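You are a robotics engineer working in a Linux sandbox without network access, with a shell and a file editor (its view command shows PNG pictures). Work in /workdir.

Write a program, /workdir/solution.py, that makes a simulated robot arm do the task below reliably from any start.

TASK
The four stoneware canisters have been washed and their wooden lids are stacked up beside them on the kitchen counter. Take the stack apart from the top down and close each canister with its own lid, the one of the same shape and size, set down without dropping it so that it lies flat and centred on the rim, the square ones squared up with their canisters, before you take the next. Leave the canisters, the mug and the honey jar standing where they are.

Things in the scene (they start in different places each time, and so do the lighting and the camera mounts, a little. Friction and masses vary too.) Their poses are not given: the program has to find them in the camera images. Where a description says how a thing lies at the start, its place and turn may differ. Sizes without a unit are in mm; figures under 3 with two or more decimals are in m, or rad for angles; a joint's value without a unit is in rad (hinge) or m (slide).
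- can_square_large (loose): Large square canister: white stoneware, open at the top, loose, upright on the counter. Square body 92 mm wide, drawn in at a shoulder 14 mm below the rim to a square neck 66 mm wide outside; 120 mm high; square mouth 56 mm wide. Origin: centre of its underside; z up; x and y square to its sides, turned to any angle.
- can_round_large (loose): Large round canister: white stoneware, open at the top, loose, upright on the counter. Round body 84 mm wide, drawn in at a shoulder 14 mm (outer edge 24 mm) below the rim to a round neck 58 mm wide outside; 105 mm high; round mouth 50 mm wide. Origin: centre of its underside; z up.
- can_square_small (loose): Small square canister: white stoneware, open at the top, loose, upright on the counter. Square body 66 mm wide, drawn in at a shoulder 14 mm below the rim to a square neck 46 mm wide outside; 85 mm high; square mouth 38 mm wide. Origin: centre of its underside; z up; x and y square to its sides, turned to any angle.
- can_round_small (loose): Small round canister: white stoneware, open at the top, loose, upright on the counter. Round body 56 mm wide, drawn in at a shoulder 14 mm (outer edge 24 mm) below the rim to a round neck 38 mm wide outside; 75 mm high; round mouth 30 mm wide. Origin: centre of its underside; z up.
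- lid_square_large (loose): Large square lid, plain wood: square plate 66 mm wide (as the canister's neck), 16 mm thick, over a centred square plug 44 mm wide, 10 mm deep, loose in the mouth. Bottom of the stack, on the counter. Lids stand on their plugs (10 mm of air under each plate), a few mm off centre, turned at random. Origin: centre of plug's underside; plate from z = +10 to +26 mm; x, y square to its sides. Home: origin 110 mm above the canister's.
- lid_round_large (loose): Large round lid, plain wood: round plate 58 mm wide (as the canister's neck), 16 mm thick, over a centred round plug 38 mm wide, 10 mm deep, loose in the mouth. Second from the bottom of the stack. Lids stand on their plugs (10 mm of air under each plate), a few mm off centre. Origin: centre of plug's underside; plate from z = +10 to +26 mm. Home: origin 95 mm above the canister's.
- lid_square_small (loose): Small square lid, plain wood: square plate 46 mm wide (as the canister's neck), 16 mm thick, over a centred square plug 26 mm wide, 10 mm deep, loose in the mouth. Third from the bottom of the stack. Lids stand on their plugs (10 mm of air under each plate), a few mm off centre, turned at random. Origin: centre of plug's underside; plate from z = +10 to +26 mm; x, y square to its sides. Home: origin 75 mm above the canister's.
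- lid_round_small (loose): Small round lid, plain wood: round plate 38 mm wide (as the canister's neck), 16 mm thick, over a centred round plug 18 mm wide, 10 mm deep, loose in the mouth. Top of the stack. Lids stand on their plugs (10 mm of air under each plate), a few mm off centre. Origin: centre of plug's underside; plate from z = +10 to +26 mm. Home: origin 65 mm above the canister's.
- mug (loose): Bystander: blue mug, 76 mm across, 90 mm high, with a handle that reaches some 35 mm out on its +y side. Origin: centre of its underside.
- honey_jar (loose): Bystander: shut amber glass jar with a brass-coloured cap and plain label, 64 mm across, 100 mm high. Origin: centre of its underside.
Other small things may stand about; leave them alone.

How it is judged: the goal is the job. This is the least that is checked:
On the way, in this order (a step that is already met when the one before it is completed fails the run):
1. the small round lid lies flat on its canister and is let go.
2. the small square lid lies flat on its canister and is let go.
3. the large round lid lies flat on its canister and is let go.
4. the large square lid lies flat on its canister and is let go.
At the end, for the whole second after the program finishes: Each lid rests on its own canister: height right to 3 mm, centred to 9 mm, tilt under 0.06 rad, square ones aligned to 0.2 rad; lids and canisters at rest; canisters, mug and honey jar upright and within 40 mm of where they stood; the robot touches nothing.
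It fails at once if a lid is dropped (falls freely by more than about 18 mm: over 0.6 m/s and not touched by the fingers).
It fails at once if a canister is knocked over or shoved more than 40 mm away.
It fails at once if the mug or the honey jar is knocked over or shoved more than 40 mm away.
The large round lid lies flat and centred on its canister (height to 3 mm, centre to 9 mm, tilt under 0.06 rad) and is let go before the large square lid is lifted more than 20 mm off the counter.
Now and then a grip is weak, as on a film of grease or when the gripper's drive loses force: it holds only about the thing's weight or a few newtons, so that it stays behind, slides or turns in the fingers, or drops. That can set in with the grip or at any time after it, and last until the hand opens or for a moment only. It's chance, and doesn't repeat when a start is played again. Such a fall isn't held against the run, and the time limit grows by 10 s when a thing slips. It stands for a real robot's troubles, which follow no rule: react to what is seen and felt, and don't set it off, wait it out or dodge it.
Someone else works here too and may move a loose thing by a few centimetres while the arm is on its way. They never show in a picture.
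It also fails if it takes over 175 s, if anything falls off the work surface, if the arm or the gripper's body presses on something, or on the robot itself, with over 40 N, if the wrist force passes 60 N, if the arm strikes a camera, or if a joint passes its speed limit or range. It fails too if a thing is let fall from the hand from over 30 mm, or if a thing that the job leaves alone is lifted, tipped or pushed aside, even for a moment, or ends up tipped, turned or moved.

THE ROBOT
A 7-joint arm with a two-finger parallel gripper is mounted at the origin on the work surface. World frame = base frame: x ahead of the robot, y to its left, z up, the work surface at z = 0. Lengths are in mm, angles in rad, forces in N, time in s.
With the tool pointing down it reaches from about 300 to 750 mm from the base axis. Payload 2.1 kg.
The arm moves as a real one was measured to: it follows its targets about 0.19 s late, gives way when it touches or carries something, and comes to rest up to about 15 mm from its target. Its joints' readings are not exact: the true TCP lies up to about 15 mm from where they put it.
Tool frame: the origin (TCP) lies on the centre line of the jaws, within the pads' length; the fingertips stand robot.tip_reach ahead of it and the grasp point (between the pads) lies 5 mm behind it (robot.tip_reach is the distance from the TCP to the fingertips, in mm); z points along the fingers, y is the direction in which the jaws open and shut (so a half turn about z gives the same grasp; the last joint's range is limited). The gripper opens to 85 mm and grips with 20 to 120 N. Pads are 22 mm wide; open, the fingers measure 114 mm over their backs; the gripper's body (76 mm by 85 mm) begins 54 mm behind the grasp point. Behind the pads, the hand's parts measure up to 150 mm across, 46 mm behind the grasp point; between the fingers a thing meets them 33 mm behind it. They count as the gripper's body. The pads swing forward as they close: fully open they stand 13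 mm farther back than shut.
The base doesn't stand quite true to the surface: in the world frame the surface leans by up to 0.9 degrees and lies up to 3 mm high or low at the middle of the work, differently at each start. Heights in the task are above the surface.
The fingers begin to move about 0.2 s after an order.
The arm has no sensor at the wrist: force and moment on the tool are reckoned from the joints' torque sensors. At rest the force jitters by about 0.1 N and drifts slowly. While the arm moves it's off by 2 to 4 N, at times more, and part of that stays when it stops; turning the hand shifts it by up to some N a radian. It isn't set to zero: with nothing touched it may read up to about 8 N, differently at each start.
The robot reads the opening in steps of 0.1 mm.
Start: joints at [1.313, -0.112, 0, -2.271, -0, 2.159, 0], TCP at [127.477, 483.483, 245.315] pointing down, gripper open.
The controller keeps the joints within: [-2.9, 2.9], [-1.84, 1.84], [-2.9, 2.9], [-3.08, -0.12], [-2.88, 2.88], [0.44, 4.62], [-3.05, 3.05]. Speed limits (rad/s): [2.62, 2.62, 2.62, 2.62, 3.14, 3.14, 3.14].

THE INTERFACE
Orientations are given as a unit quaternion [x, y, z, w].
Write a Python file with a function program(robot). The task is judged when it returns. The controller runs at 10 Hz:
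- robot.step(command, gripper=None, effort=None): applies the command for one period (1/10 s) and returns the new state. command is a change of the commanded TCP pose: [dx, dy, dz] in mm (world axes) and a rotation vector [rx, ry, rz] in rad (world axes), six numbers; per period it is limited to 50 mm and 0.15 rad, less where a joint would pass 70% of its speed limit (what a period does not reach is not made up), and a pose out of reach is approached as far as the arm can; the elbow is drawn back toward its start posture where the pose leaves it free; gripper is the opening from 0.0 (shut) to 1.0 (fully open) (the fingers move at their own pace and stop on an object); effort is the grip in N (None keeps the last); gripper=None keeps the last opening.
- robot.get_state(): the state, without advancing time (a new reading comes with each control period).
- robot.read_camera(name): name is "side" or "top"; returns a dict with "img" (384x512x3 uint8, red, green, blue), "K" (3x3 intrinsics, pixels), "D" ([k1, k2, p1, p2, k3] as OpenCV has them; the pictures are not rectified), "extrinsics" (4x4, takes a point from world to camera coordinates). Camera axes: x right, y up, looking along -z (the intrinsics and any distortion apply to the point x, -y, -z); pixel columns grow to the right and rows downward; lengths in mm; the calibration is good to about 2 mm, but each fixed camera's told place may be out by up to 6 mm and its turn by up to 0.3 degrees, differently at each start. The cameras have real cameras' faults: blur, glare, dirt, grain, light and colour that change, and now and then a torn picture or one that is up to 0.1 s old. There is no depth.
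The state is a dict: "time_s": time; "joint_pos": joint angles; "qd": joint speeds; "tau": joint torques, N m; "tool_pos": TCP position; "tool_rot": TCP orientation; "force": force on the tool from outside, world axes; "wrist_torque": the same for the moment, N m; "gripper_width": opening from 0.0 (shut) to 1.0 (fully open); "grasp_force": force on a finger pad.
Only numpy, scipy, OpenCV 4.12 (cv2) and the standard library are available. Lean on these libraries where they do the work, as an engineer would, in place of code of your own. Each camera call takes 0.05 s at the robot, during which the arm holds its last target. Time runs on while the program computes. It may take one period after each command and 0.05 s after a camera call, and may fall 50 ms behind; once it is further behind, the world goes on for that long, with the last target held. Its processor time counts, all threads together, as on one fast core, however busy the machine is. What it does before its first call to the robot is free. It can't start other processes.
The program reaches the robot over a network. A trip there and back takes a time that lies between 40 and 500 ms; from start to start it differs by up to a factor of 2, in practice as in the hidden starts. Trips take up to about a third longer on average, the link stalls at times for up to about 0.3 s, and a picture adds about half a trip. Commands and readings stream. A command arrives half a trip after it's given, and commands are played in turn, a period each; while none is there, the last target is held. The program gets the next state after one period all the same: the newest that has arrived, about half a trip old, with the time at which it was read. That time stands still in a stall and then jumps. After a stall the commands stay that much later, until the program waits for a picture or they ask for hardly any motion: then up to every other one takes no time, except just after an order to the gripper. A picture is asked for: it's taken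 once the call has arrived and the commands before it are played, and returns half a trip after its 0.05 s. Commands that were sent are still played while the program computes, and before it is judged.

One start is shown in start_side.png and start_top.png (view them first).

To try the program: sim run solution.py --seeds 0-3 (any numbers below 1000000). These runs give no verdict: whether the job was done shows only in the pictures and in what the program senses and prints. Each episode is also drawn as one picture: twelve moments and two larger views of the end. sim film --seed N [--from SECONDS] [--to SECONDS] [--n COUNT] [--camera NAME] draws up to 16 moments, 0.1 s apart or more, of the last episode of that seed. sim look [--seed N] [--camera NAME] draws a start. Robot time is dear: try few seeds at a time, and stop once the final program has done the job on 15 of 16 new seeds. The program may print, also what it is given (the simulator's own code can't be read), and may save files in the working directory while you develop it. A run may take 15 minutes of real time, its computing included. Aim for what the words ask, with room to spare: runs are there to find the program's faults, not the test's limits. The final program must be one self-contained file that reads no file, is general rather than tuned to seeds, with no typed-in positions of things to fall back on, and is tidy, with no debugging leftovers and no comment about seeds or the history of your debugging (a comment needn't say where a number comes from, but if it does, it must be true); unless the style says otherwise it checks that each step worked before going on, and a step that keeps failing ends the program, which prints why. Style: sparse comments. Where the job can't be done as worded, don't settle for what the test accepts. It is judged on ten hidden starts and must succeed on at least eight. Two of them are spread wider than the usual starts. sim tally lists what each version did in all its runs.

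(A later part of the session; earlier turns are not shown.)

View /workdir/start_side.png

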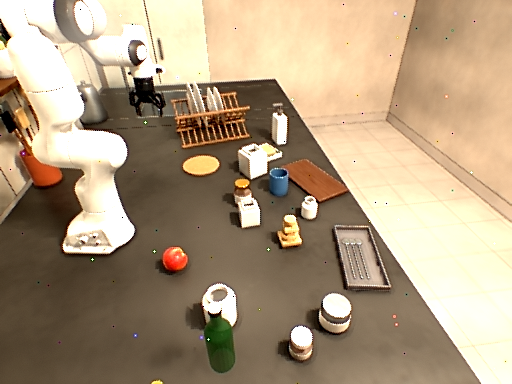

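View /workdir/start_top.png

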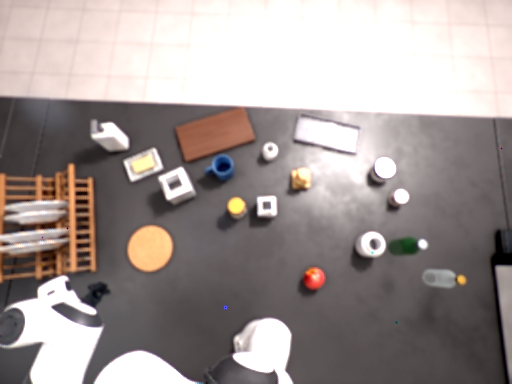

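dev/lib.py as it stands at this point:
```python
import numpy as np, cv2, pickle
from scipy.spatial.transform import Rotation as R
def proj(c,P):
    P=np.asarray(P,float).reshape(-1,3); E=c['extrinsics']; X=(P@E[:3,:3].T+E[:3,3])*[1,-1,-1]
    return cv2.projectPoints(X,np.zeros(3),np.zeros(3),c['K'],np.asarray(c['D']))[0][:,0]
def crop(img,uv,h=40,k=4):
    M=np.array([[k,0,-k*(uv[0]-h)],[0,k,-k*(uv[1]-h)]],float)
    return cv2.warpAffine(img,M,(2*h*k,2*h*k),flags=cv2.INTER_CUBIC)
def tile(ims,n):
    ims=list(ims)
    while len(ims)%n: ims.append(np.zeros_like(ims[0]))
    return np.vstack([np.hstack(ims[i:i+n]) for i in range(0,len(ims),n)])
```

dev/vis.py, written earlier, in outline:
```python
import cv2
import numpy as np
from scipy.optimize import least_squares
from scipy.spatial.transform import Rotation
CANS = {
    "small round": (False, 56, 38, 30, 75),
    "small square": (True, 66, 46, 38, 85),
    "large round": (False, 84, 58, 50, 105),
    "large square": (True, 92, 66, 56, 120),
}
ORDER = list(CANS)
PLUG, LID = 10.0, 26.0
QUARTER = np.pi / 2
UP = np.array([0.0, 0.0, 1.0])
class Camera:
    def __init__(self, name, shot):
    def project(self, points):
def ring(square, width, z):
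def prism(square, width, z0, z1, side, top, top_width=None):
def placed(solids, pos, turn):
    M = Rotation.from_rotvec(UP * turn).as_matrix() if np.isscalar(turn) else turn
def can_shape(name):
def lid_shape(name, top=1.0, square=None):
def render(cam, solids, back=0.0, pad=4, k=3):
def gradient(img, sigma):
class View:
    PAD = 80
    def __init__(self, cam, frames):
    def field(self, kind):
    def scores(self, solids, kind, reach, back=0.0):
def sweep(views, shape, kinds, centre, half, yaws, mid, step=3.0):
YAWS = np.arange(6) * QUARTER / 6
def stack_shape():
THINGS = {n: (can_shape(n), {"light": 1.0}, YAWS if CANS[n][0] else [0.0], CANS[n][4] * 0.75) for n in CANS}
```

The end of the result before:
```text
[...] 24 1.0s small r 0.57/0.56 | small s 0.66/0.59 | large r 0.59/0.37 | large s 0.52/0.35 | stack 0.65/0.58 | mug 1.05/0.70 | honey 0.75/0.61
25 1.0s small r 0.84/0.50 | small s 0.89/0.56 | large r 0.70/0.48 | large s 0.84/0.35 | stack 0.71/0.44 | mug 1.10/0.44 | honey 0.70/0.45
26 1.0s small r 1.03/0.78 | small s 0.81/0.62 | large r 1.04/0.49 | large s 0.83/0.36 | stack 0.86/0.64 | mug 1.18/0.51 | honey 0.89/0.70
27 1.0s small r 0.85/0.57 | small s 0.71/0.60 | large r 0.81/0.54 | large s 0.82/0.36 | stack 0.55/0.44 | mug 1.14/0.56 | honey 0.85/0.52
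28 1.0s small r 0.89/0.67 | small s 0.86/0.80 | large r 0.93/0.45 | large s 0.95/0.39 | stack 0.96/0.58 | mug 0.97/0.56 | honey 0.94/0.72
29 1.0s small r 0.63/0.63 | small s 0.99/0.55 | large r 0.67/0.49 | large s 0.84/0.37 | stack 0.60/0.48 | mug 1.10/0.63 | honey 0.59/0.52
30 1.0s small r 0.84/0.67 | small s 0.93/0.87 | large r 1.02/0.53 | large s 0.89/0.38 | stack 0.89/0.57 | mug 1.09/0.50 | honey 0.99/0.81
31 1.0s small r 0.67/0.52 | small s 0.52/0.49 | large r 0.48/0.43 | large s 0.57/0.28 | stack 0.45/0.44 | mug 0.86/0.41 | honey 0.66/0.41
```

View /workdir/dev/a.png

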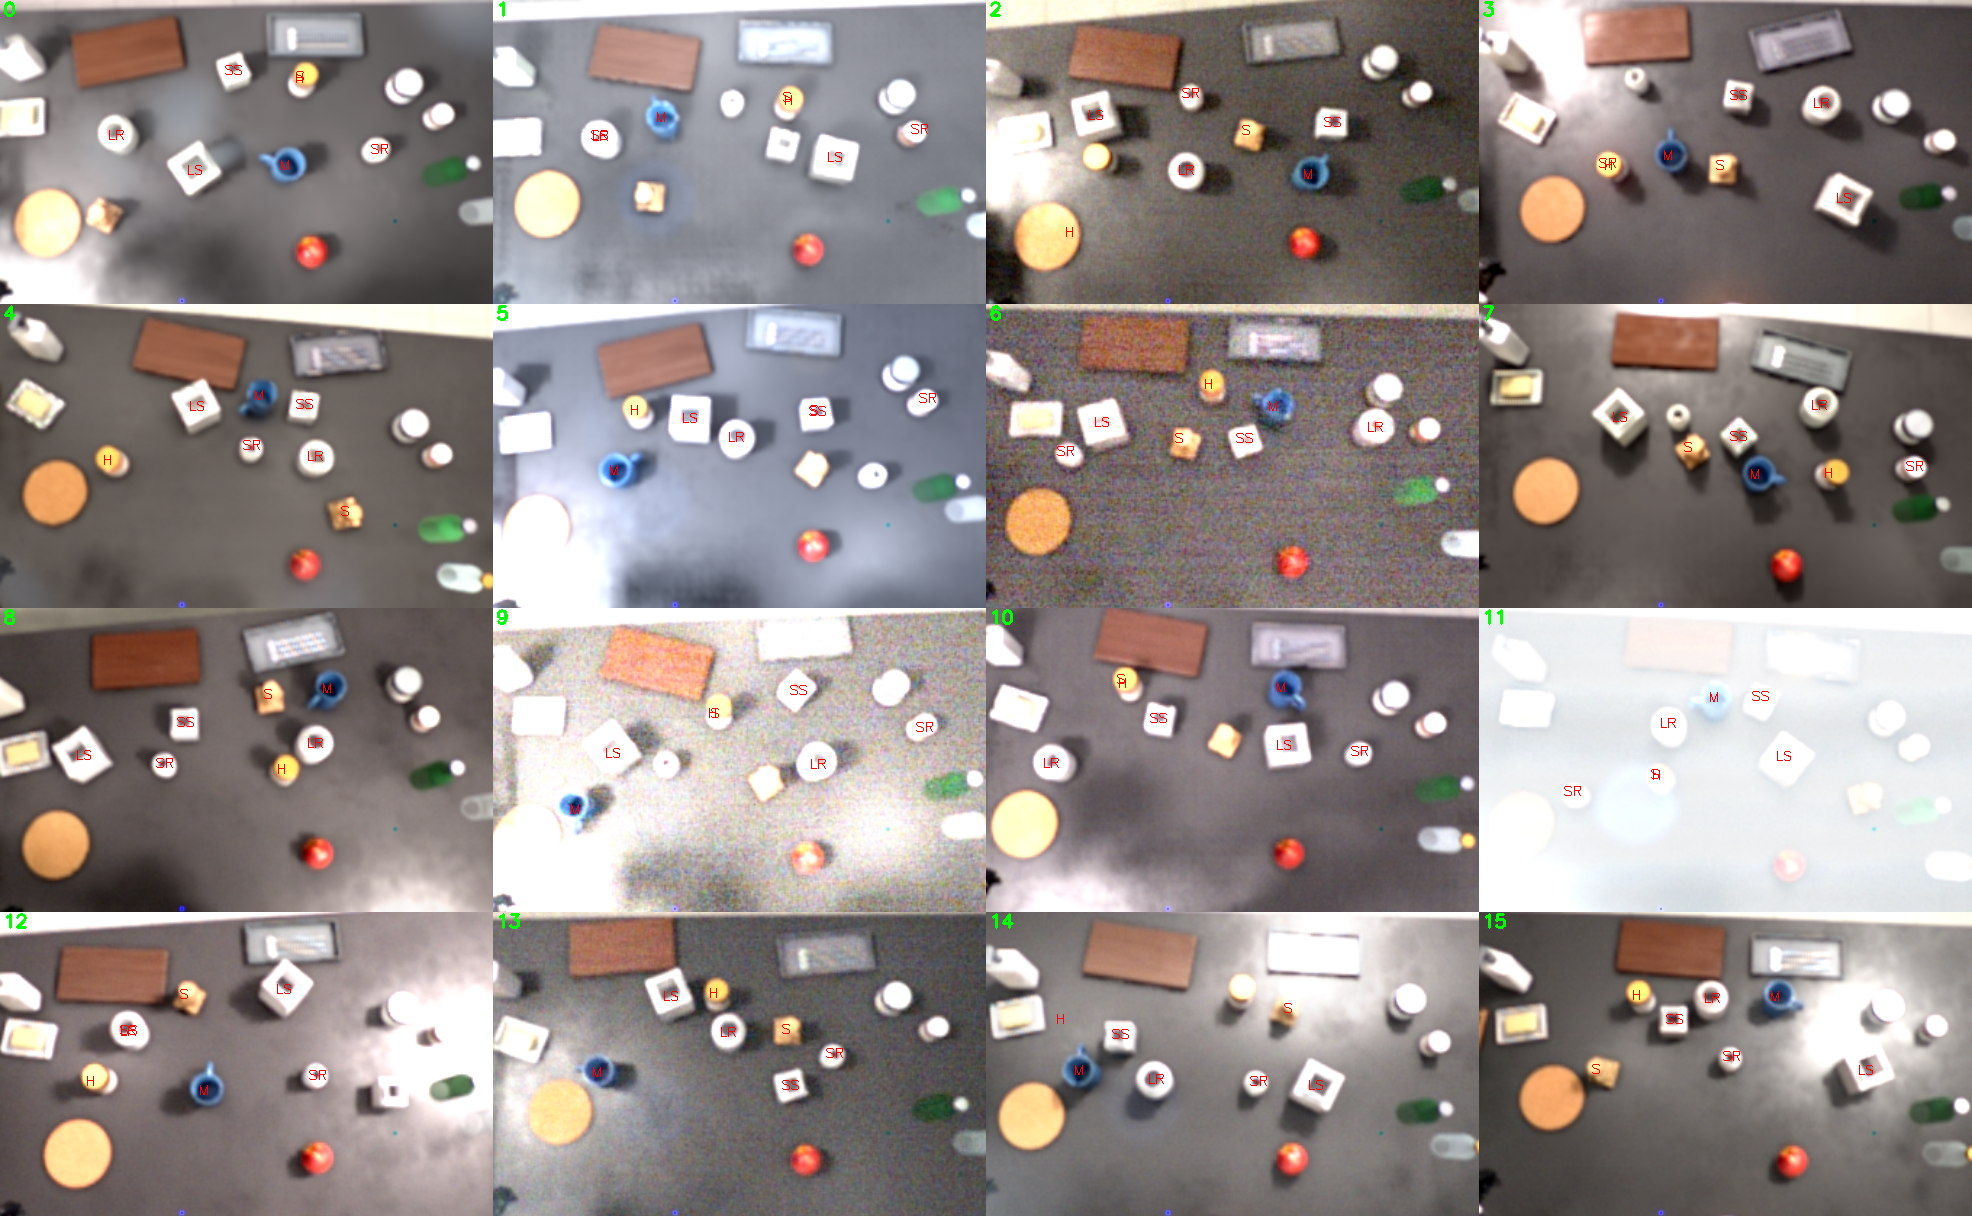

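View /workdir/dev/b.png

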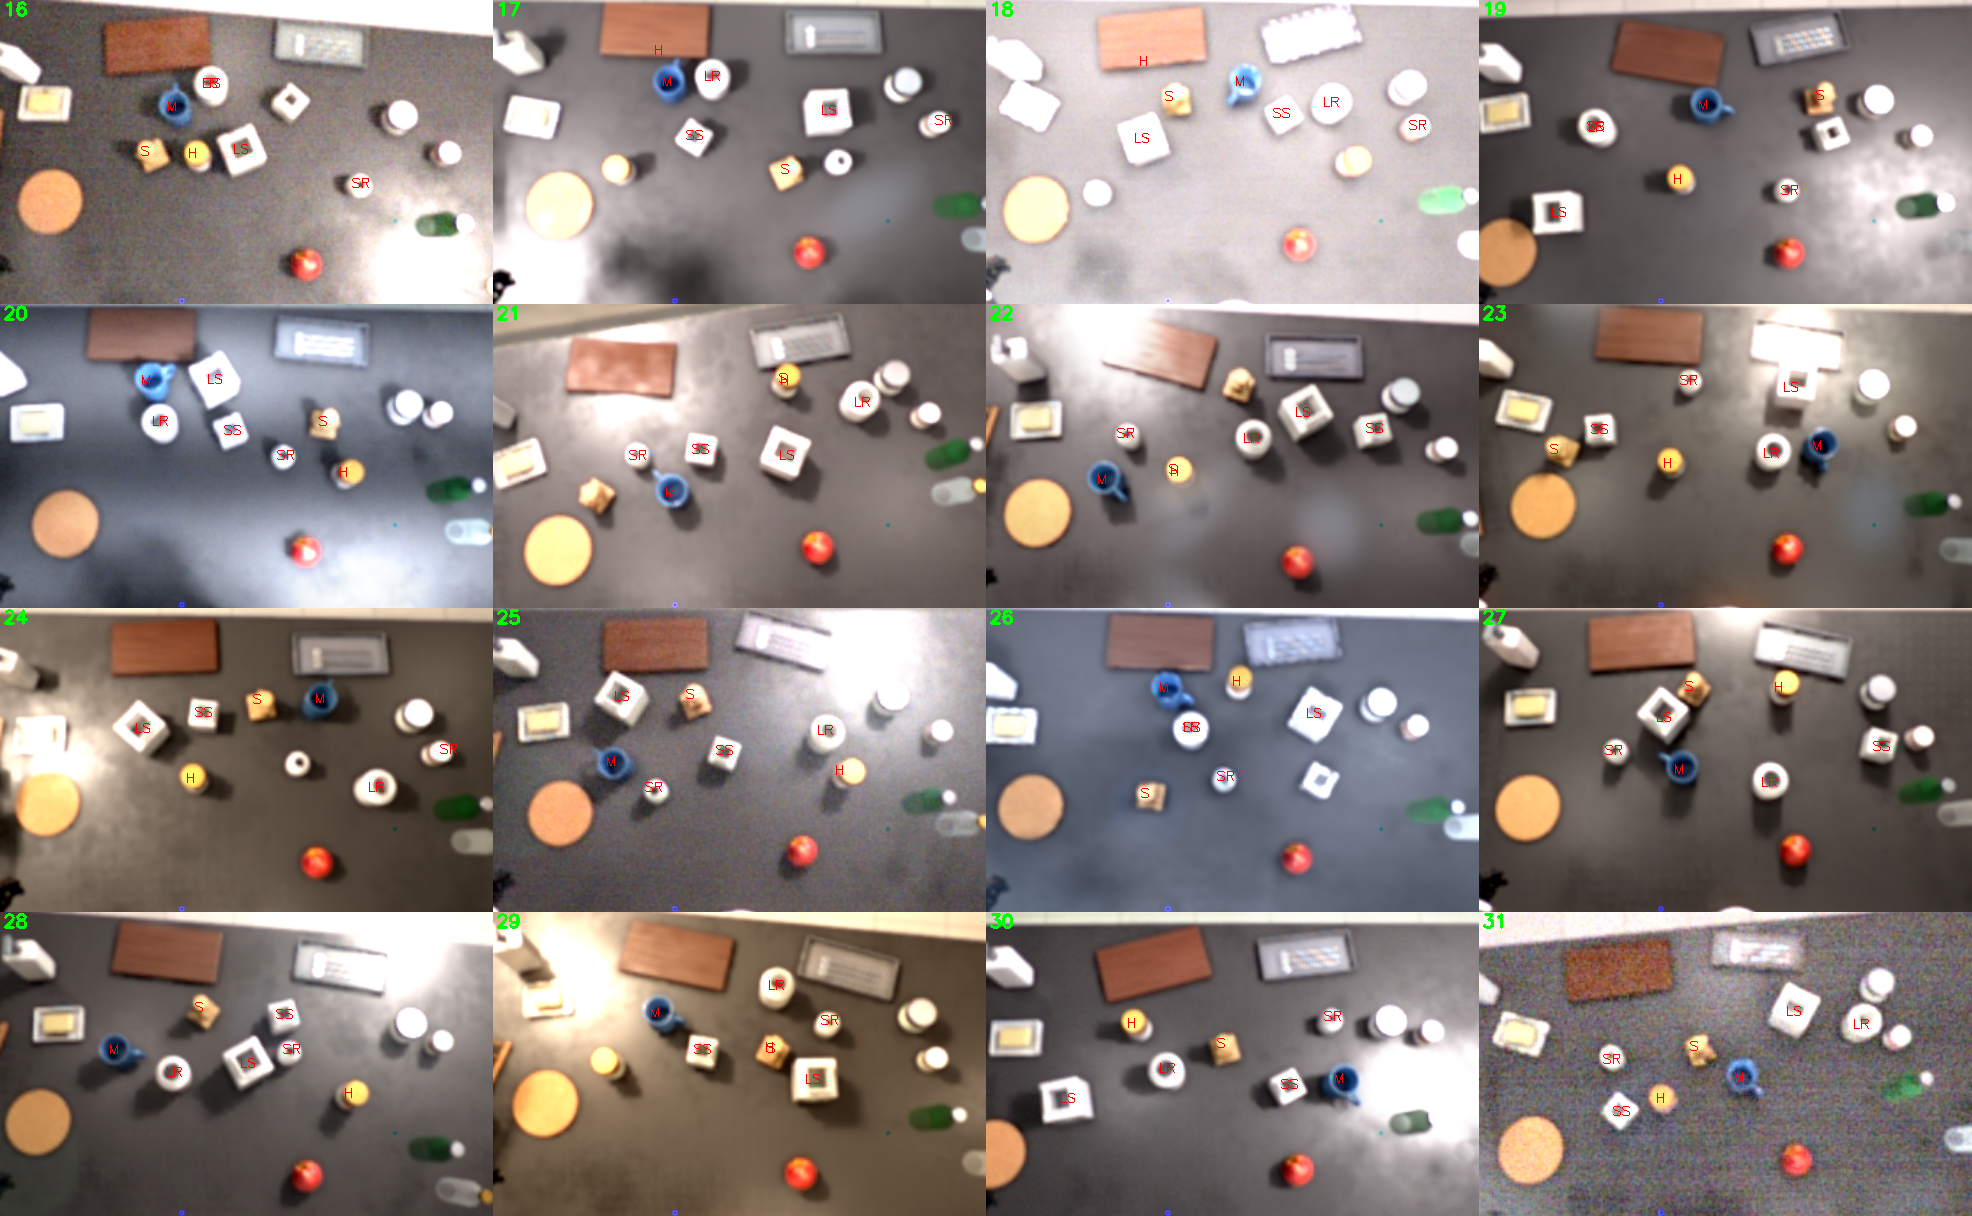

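```bash
cd /workdir; python3 - <<'E'
import sys; sys.path.insert(0,'dev')
from lib import *; from vis import *
ims=[]
for s in (0,1,4,5,7,8,9,14,18,22,27,29):
    d=pickle.load(open(f'data/s{s}.pkl','rb'))
    views=[View(Camera(c,d[c][0]),[x['img'] for x in d[c][:4]]) for c in ('side','top')]
    f=survey(views)
    h=f['honey'][0][1]
    st=[c for c in f['stack'] if np.linalg.norm(c[1]-h)>50][0][1]
    for p in (st,h):
      for v in views:
        ims.append(crop(v.img[...,::-1].astype(np.uint8),v.cam.project(p+UP*50)[0],20,6))
cv2.imwrite('dev/a.png',tile(ims,8))
E
```

View /workdir/dev/a.png

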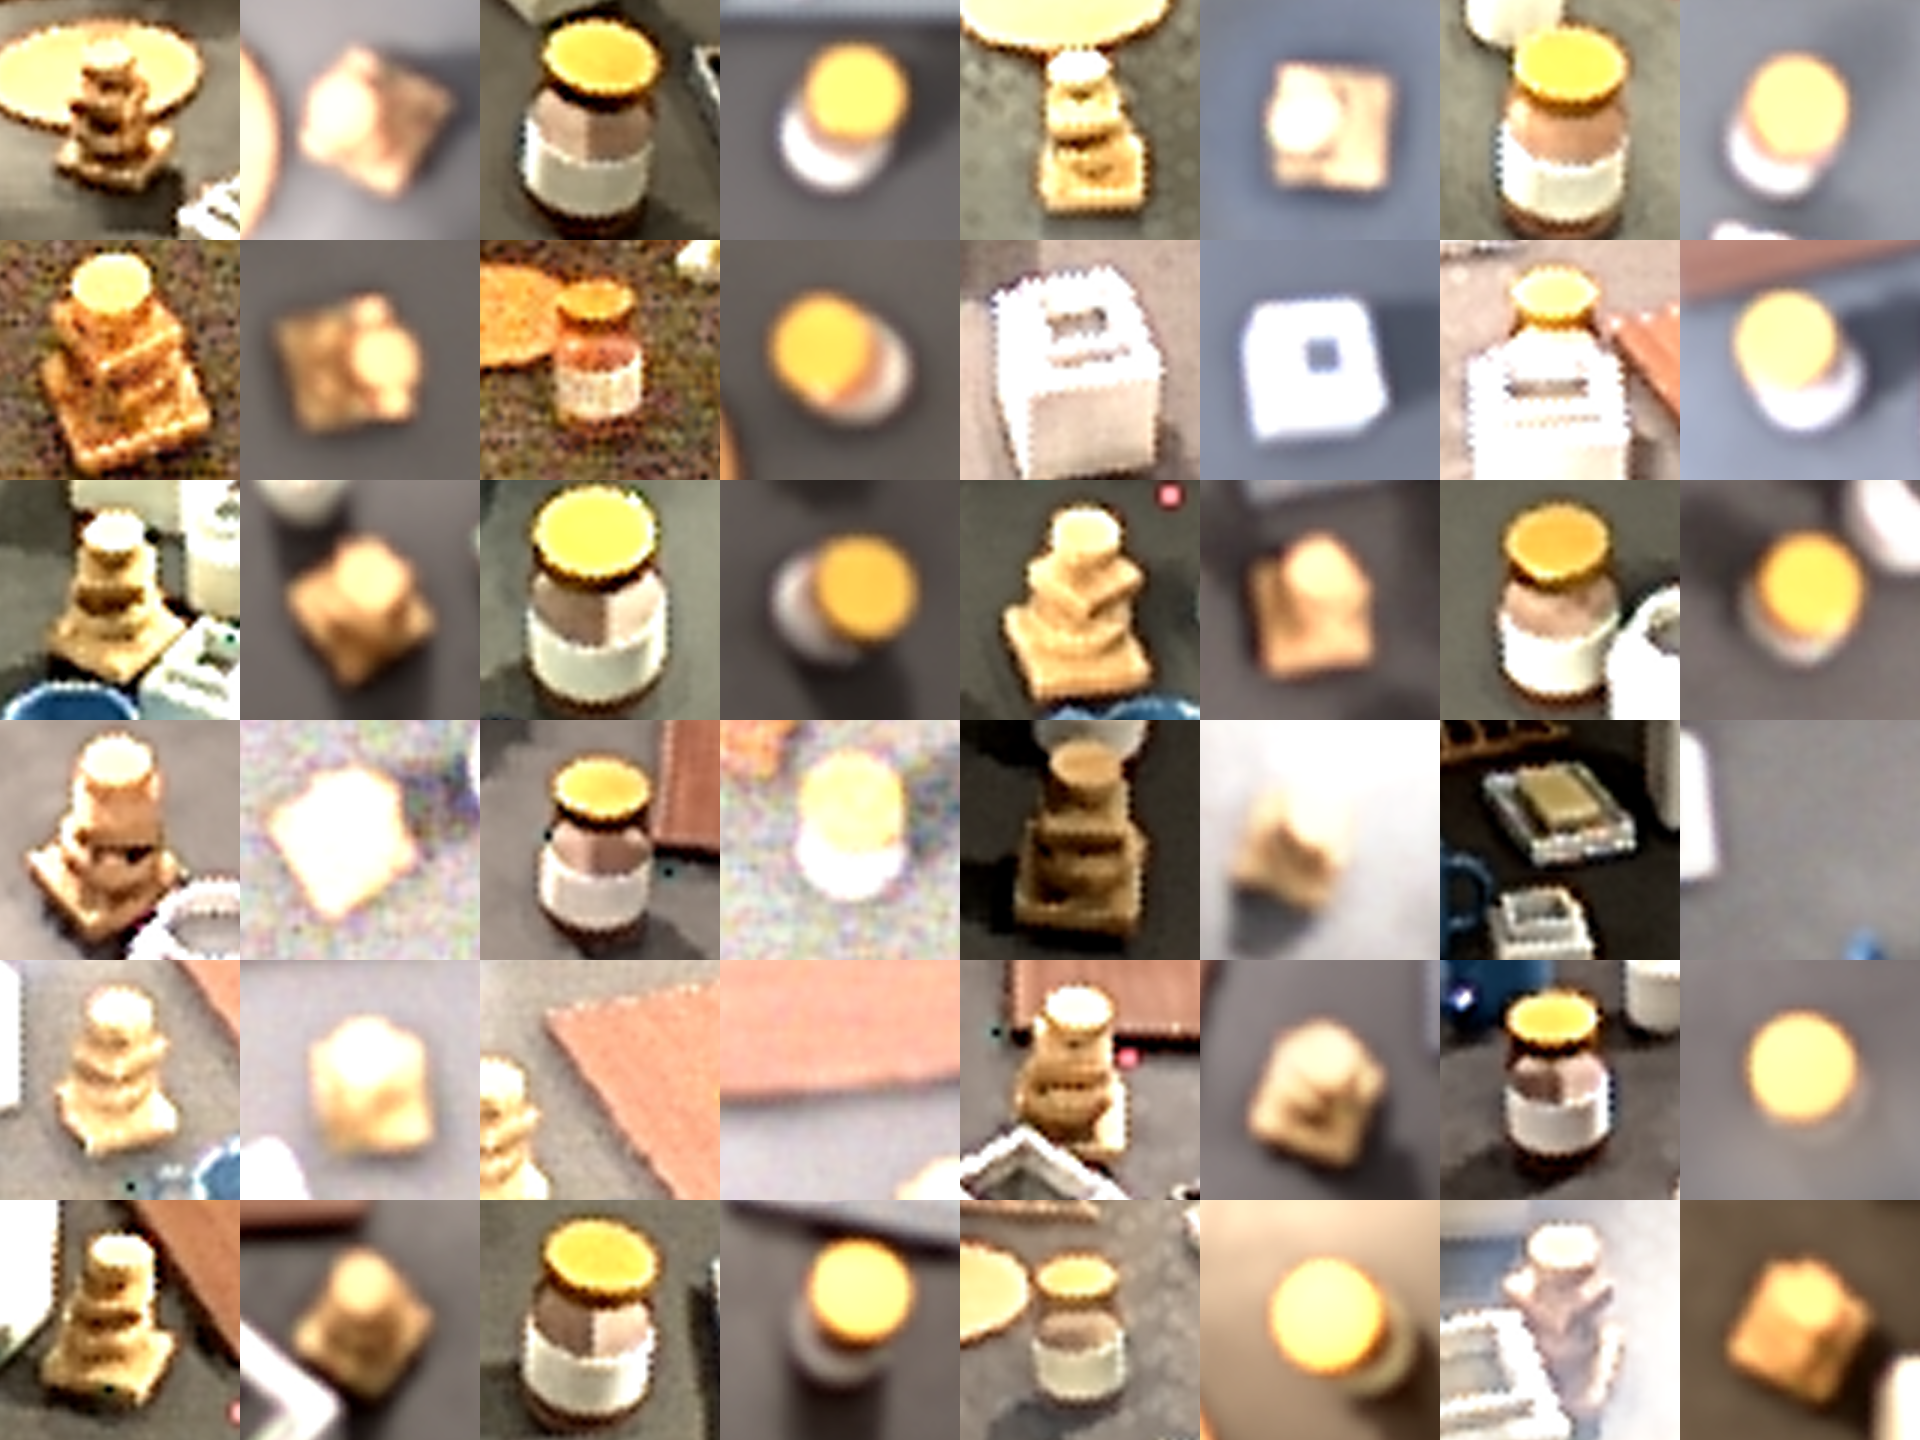

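```bash
cd /workdir; cat > dev/t2.py <<'E'
import sys; sys.path.insert(0,'dev')
from lib import *
np.set_printoptions(precision=1,suppress=True,linewidth=200)
DH=[(0,333,0),(0,0,-1),(0,316,1),(82.5,0,1),(-82.5,384,-1),(0,0,1),(88,0,1)]
def frames(q):
    T=np.eye(4);out=[]
    for (a,d,al),th in zip(DH,q):
        A=np.eye(4);A[:3,:3]=R.from_euler('XZ',[al*np.pi/2,th]).as_matrix();A[:3,3]=[a,0,0];A[:3,3]+=A[:3,2]*d
        T=T@A;out.append(T)
    return out
log,pics=pickle.load(open('data/exp1.pkl','rb'))
for i in (0,50,200,400):
    s=log[i][3];T=frames(s['joint_pos'])[-1];print(np.linalg.inv(T)@np.r_[s['tool_pos'],1],(R.from_matrix(T[:3,:3]).inv()*R.from_quat(s['tool_rot'])).as_rotvec()*1000)
for i,(t,p,q,s) in enumerate(log):
    last=i+1==len(log) or log[i+1][0]!=t
    if last or (t in('touch','up','m5','t2') and i%5==0):
        F=frames(s['joint_pos']);J=np.array([np.r_[np.cross(T[:3,2],s['tool_pos']-T[:3,3]),T[:3,2]] for T in F]).T
        e=np.r_[p-s['tool_pos'],(R.from_quat(q)*R.from_quat(s['tool_rot']).inv()).as_rotvec()]
        print(t,np.round(s['joint_pos']*1000),'lead',np.linalg.pinv(J)@e*1000,'tau',s['tau'])
E
python3 dev/t2.py
```

```text
[  0.   -0.  266.4   1. ] [ 0. -0. -0.]
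[  0.   -0.  266.4   1. ] [ 0. -0. -0.]
[  0.   -0.  266.4   1. ] [ 0. -0. -0.]
[  0.    0.  266.4   1. ] [-0.  0. -0.]
m1 [  825.  -132.  -176. -2285.   -28.  2159.    55.] lead [ -0.6  13.5  -0.6  21.2   3.5 -12.4   7.1] tau [  0.9 -26.6   3.1  24.    1.2   2.1   0.2]
m2 [  229.  -135.  -217. -2287.   -47.  2159.    47.] lead [ -0.2  15.3  -6.1  23.3  15.7 -12.3 -23.6] tau [  0.2 -26.    2.5  24.    1.6   2.2  -0.4]
s0 [  159.  -119.  -149. -2272.   -38.  2159.    39.] lead [ -0.4  14.9  -6.   24.2  18.9 -13.9 -24.7] tau [  0.1 -27.1   2.1  24.    1.7   2.1  -0.4]
s1 [  114.  -113.  -105. -2266.   -31.  2159.    34.] lead [ -0.6  15.3  -5.8  24.8  18.8 -14.6 -24.7] tau [ -0.1 -27.8   1.7  24.5   1.6   2.2  -0.4]
s2 [   84.  -113.   -76. -2266.   -28.  2159.    32.] lead [ -0.7   9.7  -5.7  18.2  18.4 -13.9 -24.3] tau [ -0.4 -28.    1.4  24.2   1.6   2.2  -0.4]
s3 [   65.  -113.   -57. -2266.   -26.  2159.    30.] lead [ -0.7  -4.8  -5.5   1.7  17.8 -12.  -23.8] tau [ -0.2 -28.5   1.5  23.2   1.6   2.   -0.4]
s4 [   56.  -113.   -39. -2266.   -22.  2159.    30.] lead [ -0.8  -4.6  -4.5   1.8  16.5 -12.1 -15.1] tau [  0.6 -28.3   2.3  23.4   1.7   2.1  -0.2]
s5 [   49.  -113.   -30. -2266.   -21.  2159.    30.] lead [ -0.8  -4.4  -4.2   1.9  16.1 -12.1 -12.1] tau [ -0.2 -28.1   1.4  22.5   1.6   1.7  -0.1]
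s6 [   43.  -113.   -27. -2266.   -20.  2159.    30.] lead [ -0.8  -4.5  -4.7   1.8  16.2 -12.1 -16.4] tau [  0.1 -28.4   1.7  22.6   1.6   1.7  -0.2]
s7 [   33.  -113.   -26. -2266.   -20.  2159.    26.] lead [ -0.8  -4.6  -5.3   1.7  16.3 -12.  -23.1] tau [ -0.2 -27.6   1.2  21.9   1.5   1.5  -0.3]
s8 [   31.  -113.   -24. -2273.   -20.  2159.    26.] lead [ -0.8   1.1  -5.4   1.4  16.4   1.  -23.1] tau [  0.2 -27.4   1.7  22.4   1.6   2.2  -0.4]
s9 [   28.  -113.   -22. -2273.   -20.  2159.    26.] lead [ -0.8  -1.2  -5.5   4.2  16.8  -4.2 -23.4] tau [  0.2 -27.6   1.8  22.6   1.6   2.   -0.4]
s10 [   27.  -113.   -20. -2272.   -20.  2159.    26.] lead [ -0.8  -7.   -5.4  10.6  17.  -17.2 -23.6] tau [  0.1 -28.7   1.6  23.2   1.6   1.7  -0.4]
m3 [ -362.   -12.  -188. -2224.   -20.  2201.   -34.] lead [ -3.5  17.7  -4.1  21.1  21.    7.7 -23.6] tau [ -0.9 -30.4   0.7  23.7   1.5   2.8  -0.2]
y0 [ -469.   -12.   -83. -2224.   -16.  2201.  1040.] lead [-2.7 17.2 -3.  21.3 16.3  7.4  2.7] tau [ -0.5 -29.5   1.2  23.2   1.5   2.7   0.3]
y1 [ -494.   -12.   -55. -2224.   -16.  2201.   675.] lead [ -3.5  17.   -4.   21.1  15.8   7.7 -31.9] tau [ -0.8 -30.6   0.9  23.8   1.2   2.8  -0.3]
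y2 [ -510.   -12.   -40. -2224.   -16.  2201.   274.] lead [ -3.3  17.   -3.8  21.1  15.7   7.7 -30.2] tau [ -0.8 -30.1   0.9  23.3   1.3   2.8  -0.3]
y3 [ -520.   -12.   -30. -2224.   -16.  2201.  -128.] lead [ -3.1  17.   -3.6  20.9  15.7   7.7 -28.6] tau [ -0.4 -30.3   1.2  23.1   1.4   2.6  -0.4]
y4 [ -526.   -12.   -25. -2223.   -16.  2201.  -527.] lead [ -2.8  17.   -3.4  20.8  15.6   7.7 -29.2] tau [ -1.1 -29.7   0.5  22.8   1.4   2.6  -0.3]
y5 [ -530.   -12.   -21. -2223.   -14.  2201.  -931.] lead [ -2.7  17.   -3.2  20.8  14.2   7.7 -25.9] tau [ -1.3 -30.9   0.3  23.7   1.3   2.7  -0.4]
y6 [ -532.   -12.   -19. -2223.   -13.  2201. -1331.] lead [ -2.6  17.1  -3.1  20.8  12.8   7.6 -25.9] tau [ -1.5 -30.1   0.1  23.5   1.3   2.7  -0.4]
y7 [ -533.   -11.   -17. -2223.   -12.  2201. -1732.] lead [ -2.6  16.1  -3.1  20.5  12.3   7.6 -24.5] tau [ -1.8 -30.   -0.2  23.4   1.2   2.6  -0.4]
m4 [ -534.   -10.   -16. -2223.   -12.  2201. -2105.] lead [ -2.9  15.1  -3.2  20.   12.3   7.6 -21.3] tau [ -2.2 -30.3  -0.6  24.1   1.1   2.9  -0.4]
t1 [ -390.    15.    98. -2194.   686.  1895. -2183.] lead [ -3.    8.8  -2.5  16.   13.1 -20.  -15.1] tau [  0.7 -29.9  -0.8  22.4   1.8   0.3  -0.3]
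t2 [ -381.    15.    89. -2194.   690.  1895. -2183.] lead [ -7.  -49.8  -6.7 -69.8  86.4  64.1  29.9] tau [  0.9 -30.2  -0.6  21.7   1.9   0.5  -0.2]
t2 [ -377.   -10.    72. -2252.   785.  1959. -2157.] lead [   0.1 -171.3    0.6 -223.7  192.1  219.5  106.5] tau [ -0.1 -31.9  -1.7  21.1   1.7   1.9   0.3]
t2 [ -344.  -137.    67. -2433.   982.  2180. -2061.] lead [  27.7 -212.4   39.5 -269.2  301.6  322.8  133.4] tau [  1.  -26.6  -0.7  21.6   0.9   1.4   0.1]
t2 [ -242.  -277.    84. -2622.  1302.  2510. -1963.] lead [  81.7 -147.2  106.  -170.7  415.6  377.5   90.9] tau [  0.8 -21.3   0.2  20.7   0.6   2.    0.2]
t2 [ -126.  -333.   195. -2684.  1863.  2900. -2005.] lead [  -7.7   13.7  136.4   54.5  498.2  237.8 -187.2] tau [ -0.  -18.2   0.1  21.1  -0.3   1.7  -0.5]
t2 [ -370.  -333.   520. -2617.  2418.  3039. -2249.] lead [-97.8  -1.1  93.1  39.6 134.7  46.9 -81.7] tau [  0.2 -15.9  -1.8  20.   -1.1   1.2  -0.3]
t2 [ -580.  -361.   746. -2605.  2445.  3041. -2178.] lead [ -0.5 -13.6  -3.4   3.9   1.8  10.4   2.9] tau [  0.2 -12.8  -3.6  18.8  -2.4   0.4   0.2]
t2 [ -643.  -386.   824. -2609.  2382.  3037. -2077.] lead [  1.9 -17.6  -9.5  -8.8   1.2 -11.1  -1.4] tau [  0.2 -11.9  -4.5  19.5  -2.5  -0.2   0.2]
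m5 [ -729.  -446.   923. -2638.  2303.  2993. -1945.] lead [ 75.3  17.  -71.7 -10.1 -85.   31.4  61.5] tau [ 0.3 -8.  -5.8 18.1 -2.4  0.1  0.2]
m5 [ -720.  -446.   915. -2652.  2198.  2993. -1847.] lead [ 688.3  198.2 -568.9 -104.2 -832.1  350.1  687.1] tau [ 2.8 -7.9 -8.7 17.8 -2.8  2.2  0.4]
m5 [ -450.  -473.   648. -2816.  1237.  2973.  -966.] lead [ -642.6  -586.9   383.   -267.4 -1270.9  -837.9  1252.4] tau [ -1.3 -13.4  -5.4  20.1  -1.2   1.5   0.1]
m5 [ -626.  -696.   648. -2854.   709.  2449.  -576.] lead [-130.4  -50.5   21.8   58.3 -248.1 -342.8  137.8] tau [ 0.4 -4.  -8.3 21.8 -0.2  1.7  0.2]
m5 [ -652.  -696.   613. -2831.   512.  2267.  -472.] lead [-37.4 133.5  73.7 -27.9 -12.4  75.3  22.2] tau [ 1.6 -4.5 -9.2 22.4 -0.   1.8  0.3]
m5 [ -595.  -580.   576. -2864.   464.  2386.  -427.] lead [-47.7 300.1 133.1 -86.4  15.7 319.   20.7] tau [ 1.2 -5.2 -5.1 19.2 -0.1  3.   0.2]
m5 [ -608.  -245.   629. -2928.   411.  2764.  -377.] lead [ -81.5   83.    52.9   21.4 -112.6    5.7   82.5] tau [ -0.1 -13.3  -1.7  15.2  -0.5   2.6   0.2]
m5 [ -626.  -174.   636. -2924.   384.  2819.  -363.] lead [ -65.7   13.5   39.2   17.2 -117.1  -50.    91.7] tau [  0.3 -13.9  -0.7  16.   -0.7   3.1   0.2]
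m5 [ -626.  -174.   636. -2924.   383.  2819.  -362.] lead [ -65.5   13.5   39.    17.  -116.5  -50.1   91.1] tau [  0.3 -13.8  -0.8  16.   -0.7   3.    0.2]
touch [ -626.  -174.   636. -2924.   381.  2820.  -360.] lead [ -76.9   41.9   46.2   16.4 -132.1  -22.1  100.5] tau [  0.6 -13.9  -1.   16.2  -0.7   3.1   0.2]
touch [ -626.  -164.   636. -2924.   358.  2834.  -341.] lead [ -87.5   67.7   48.3   15.5 -145.    -2.9  105.4] tau [ -0.3 -13.   -1.   14.   -0.6   2.8   0.2]
touch [ -637.  -130.   636. -2924.   322.  2866.  -318.] lead [ -91.9   71.    47.1   15.1 -169.4   -0.2  123.9] tau [ -0.7 -13.4  -0.6  13.2  -0.6   2.8   0.3]
touch [ -658.   -88.   641. -2924.   259.  2905.  -276.] lead [ -89.4   68.1   36.7   15.5 -196.    -6.5  143.5] tau [ -0.2 -13.6   0.4  12.4  -0.7   2.6   0.3]
touch [ -679.   -54.   643. -2924.   187.  2935.  -226.] lead [ -85.7   74.2   20.9   17.2 -234.8   -6.3  170.8] tau [ -0.1 -14.9   0.8  13.6  -0.8   3.3   0.2]
touch [ -702.   -15.   641. -2924.    79.  2968.  -147.] lead [ -62.7   77.9  -21.2   22.7 -280.5  -13.5  199.5] tau [  0.2 -15.   -1.1  12.5  -0.8   3.1   0.3]
touch [ -670.    22.   565. -2924.   -52.  2999.   -61.] lead [  -1.9   80.3  -75.    33.6 -284.2  -23.8  209.2] tau [  1.3 -15.9  -0.1  11.6  -0.8   2.9   0.3]
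touch [ -625.    59.   482. -2918.  -191.  3025.    38.] lead [  59.2   76.9 -118.1   41.2 -224.5  -32.2  168.7] tau [  1.6 -17.    0.7  10.6  -0.9   2.9   0.2]
touch [ -554.    90.   386. -2910.  -292.  3046.   112.] lead [  80.2   76.9 -119.9   43.3 -156.4  -31.1  121.1] tau [  1.  -17.5  -0.1  10.2  -0.7   3.    0.3]
hold [ -426.    87.   255. -2910.  -367.  3053.   180.] lead [-16.4  74.6   8.3  38.4  28.1 -32.9 -25. ] tau [  0.6 -16.8  -0.6  10.    0.2   3.3   0.1]
up [ -414.    86.   244. -2911.  -367.  3054.   180.] lead [-48.   52.6  58.5  30.4 103.6 -46.2 -80.9] tau [  0.8 -16.8  -0.4   9.9   0.7   3.3  -0. ]
up [ -418.    86.   254. -2912.  -331.  3054.   162.] lead [ -78.4   17.4  109.6   20.5  169.9  -69.5 -138.4] tau [ -0.4 -18.1   2.   10.4   0.8   2.9  -0.4]
up [ -473.    85.   322. -2913.  -240.  3054.    89.] lead [ -65.5  -16.7  100.    16.2  138.   -96.7 -107.7] tau [  0.4 -19.8   2.8  10.3   0.5   2.5  -0.4]
up [ -507.    84.   385. -2912.  -141.  3054.    20.] lead [ -56.2  -50.6   80.4    9.7  107.8 -123.8  -86. ] tau [  0.3 -20.5   2.7  10.4   0.5   1.9  -0.4]
up [ -522.    59.   428. -2912.   -33.  3041.   -59.] lead [  -3.5  -41.3    1.1    9.4    2.4 -122.7   -7.4] tau [  0.2 -20.5   1.9  11.1   0.6   1.8  -0.4]
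up [ -520.    42.   430. -2912.    13.  3026.   -97.] lead [  10.1  -23.9  -24.4    9.6  -70.  -106.8   50.1] tau [  1.8 -19.4   0.4   9.9   0.6   1.3  -0.3]
```

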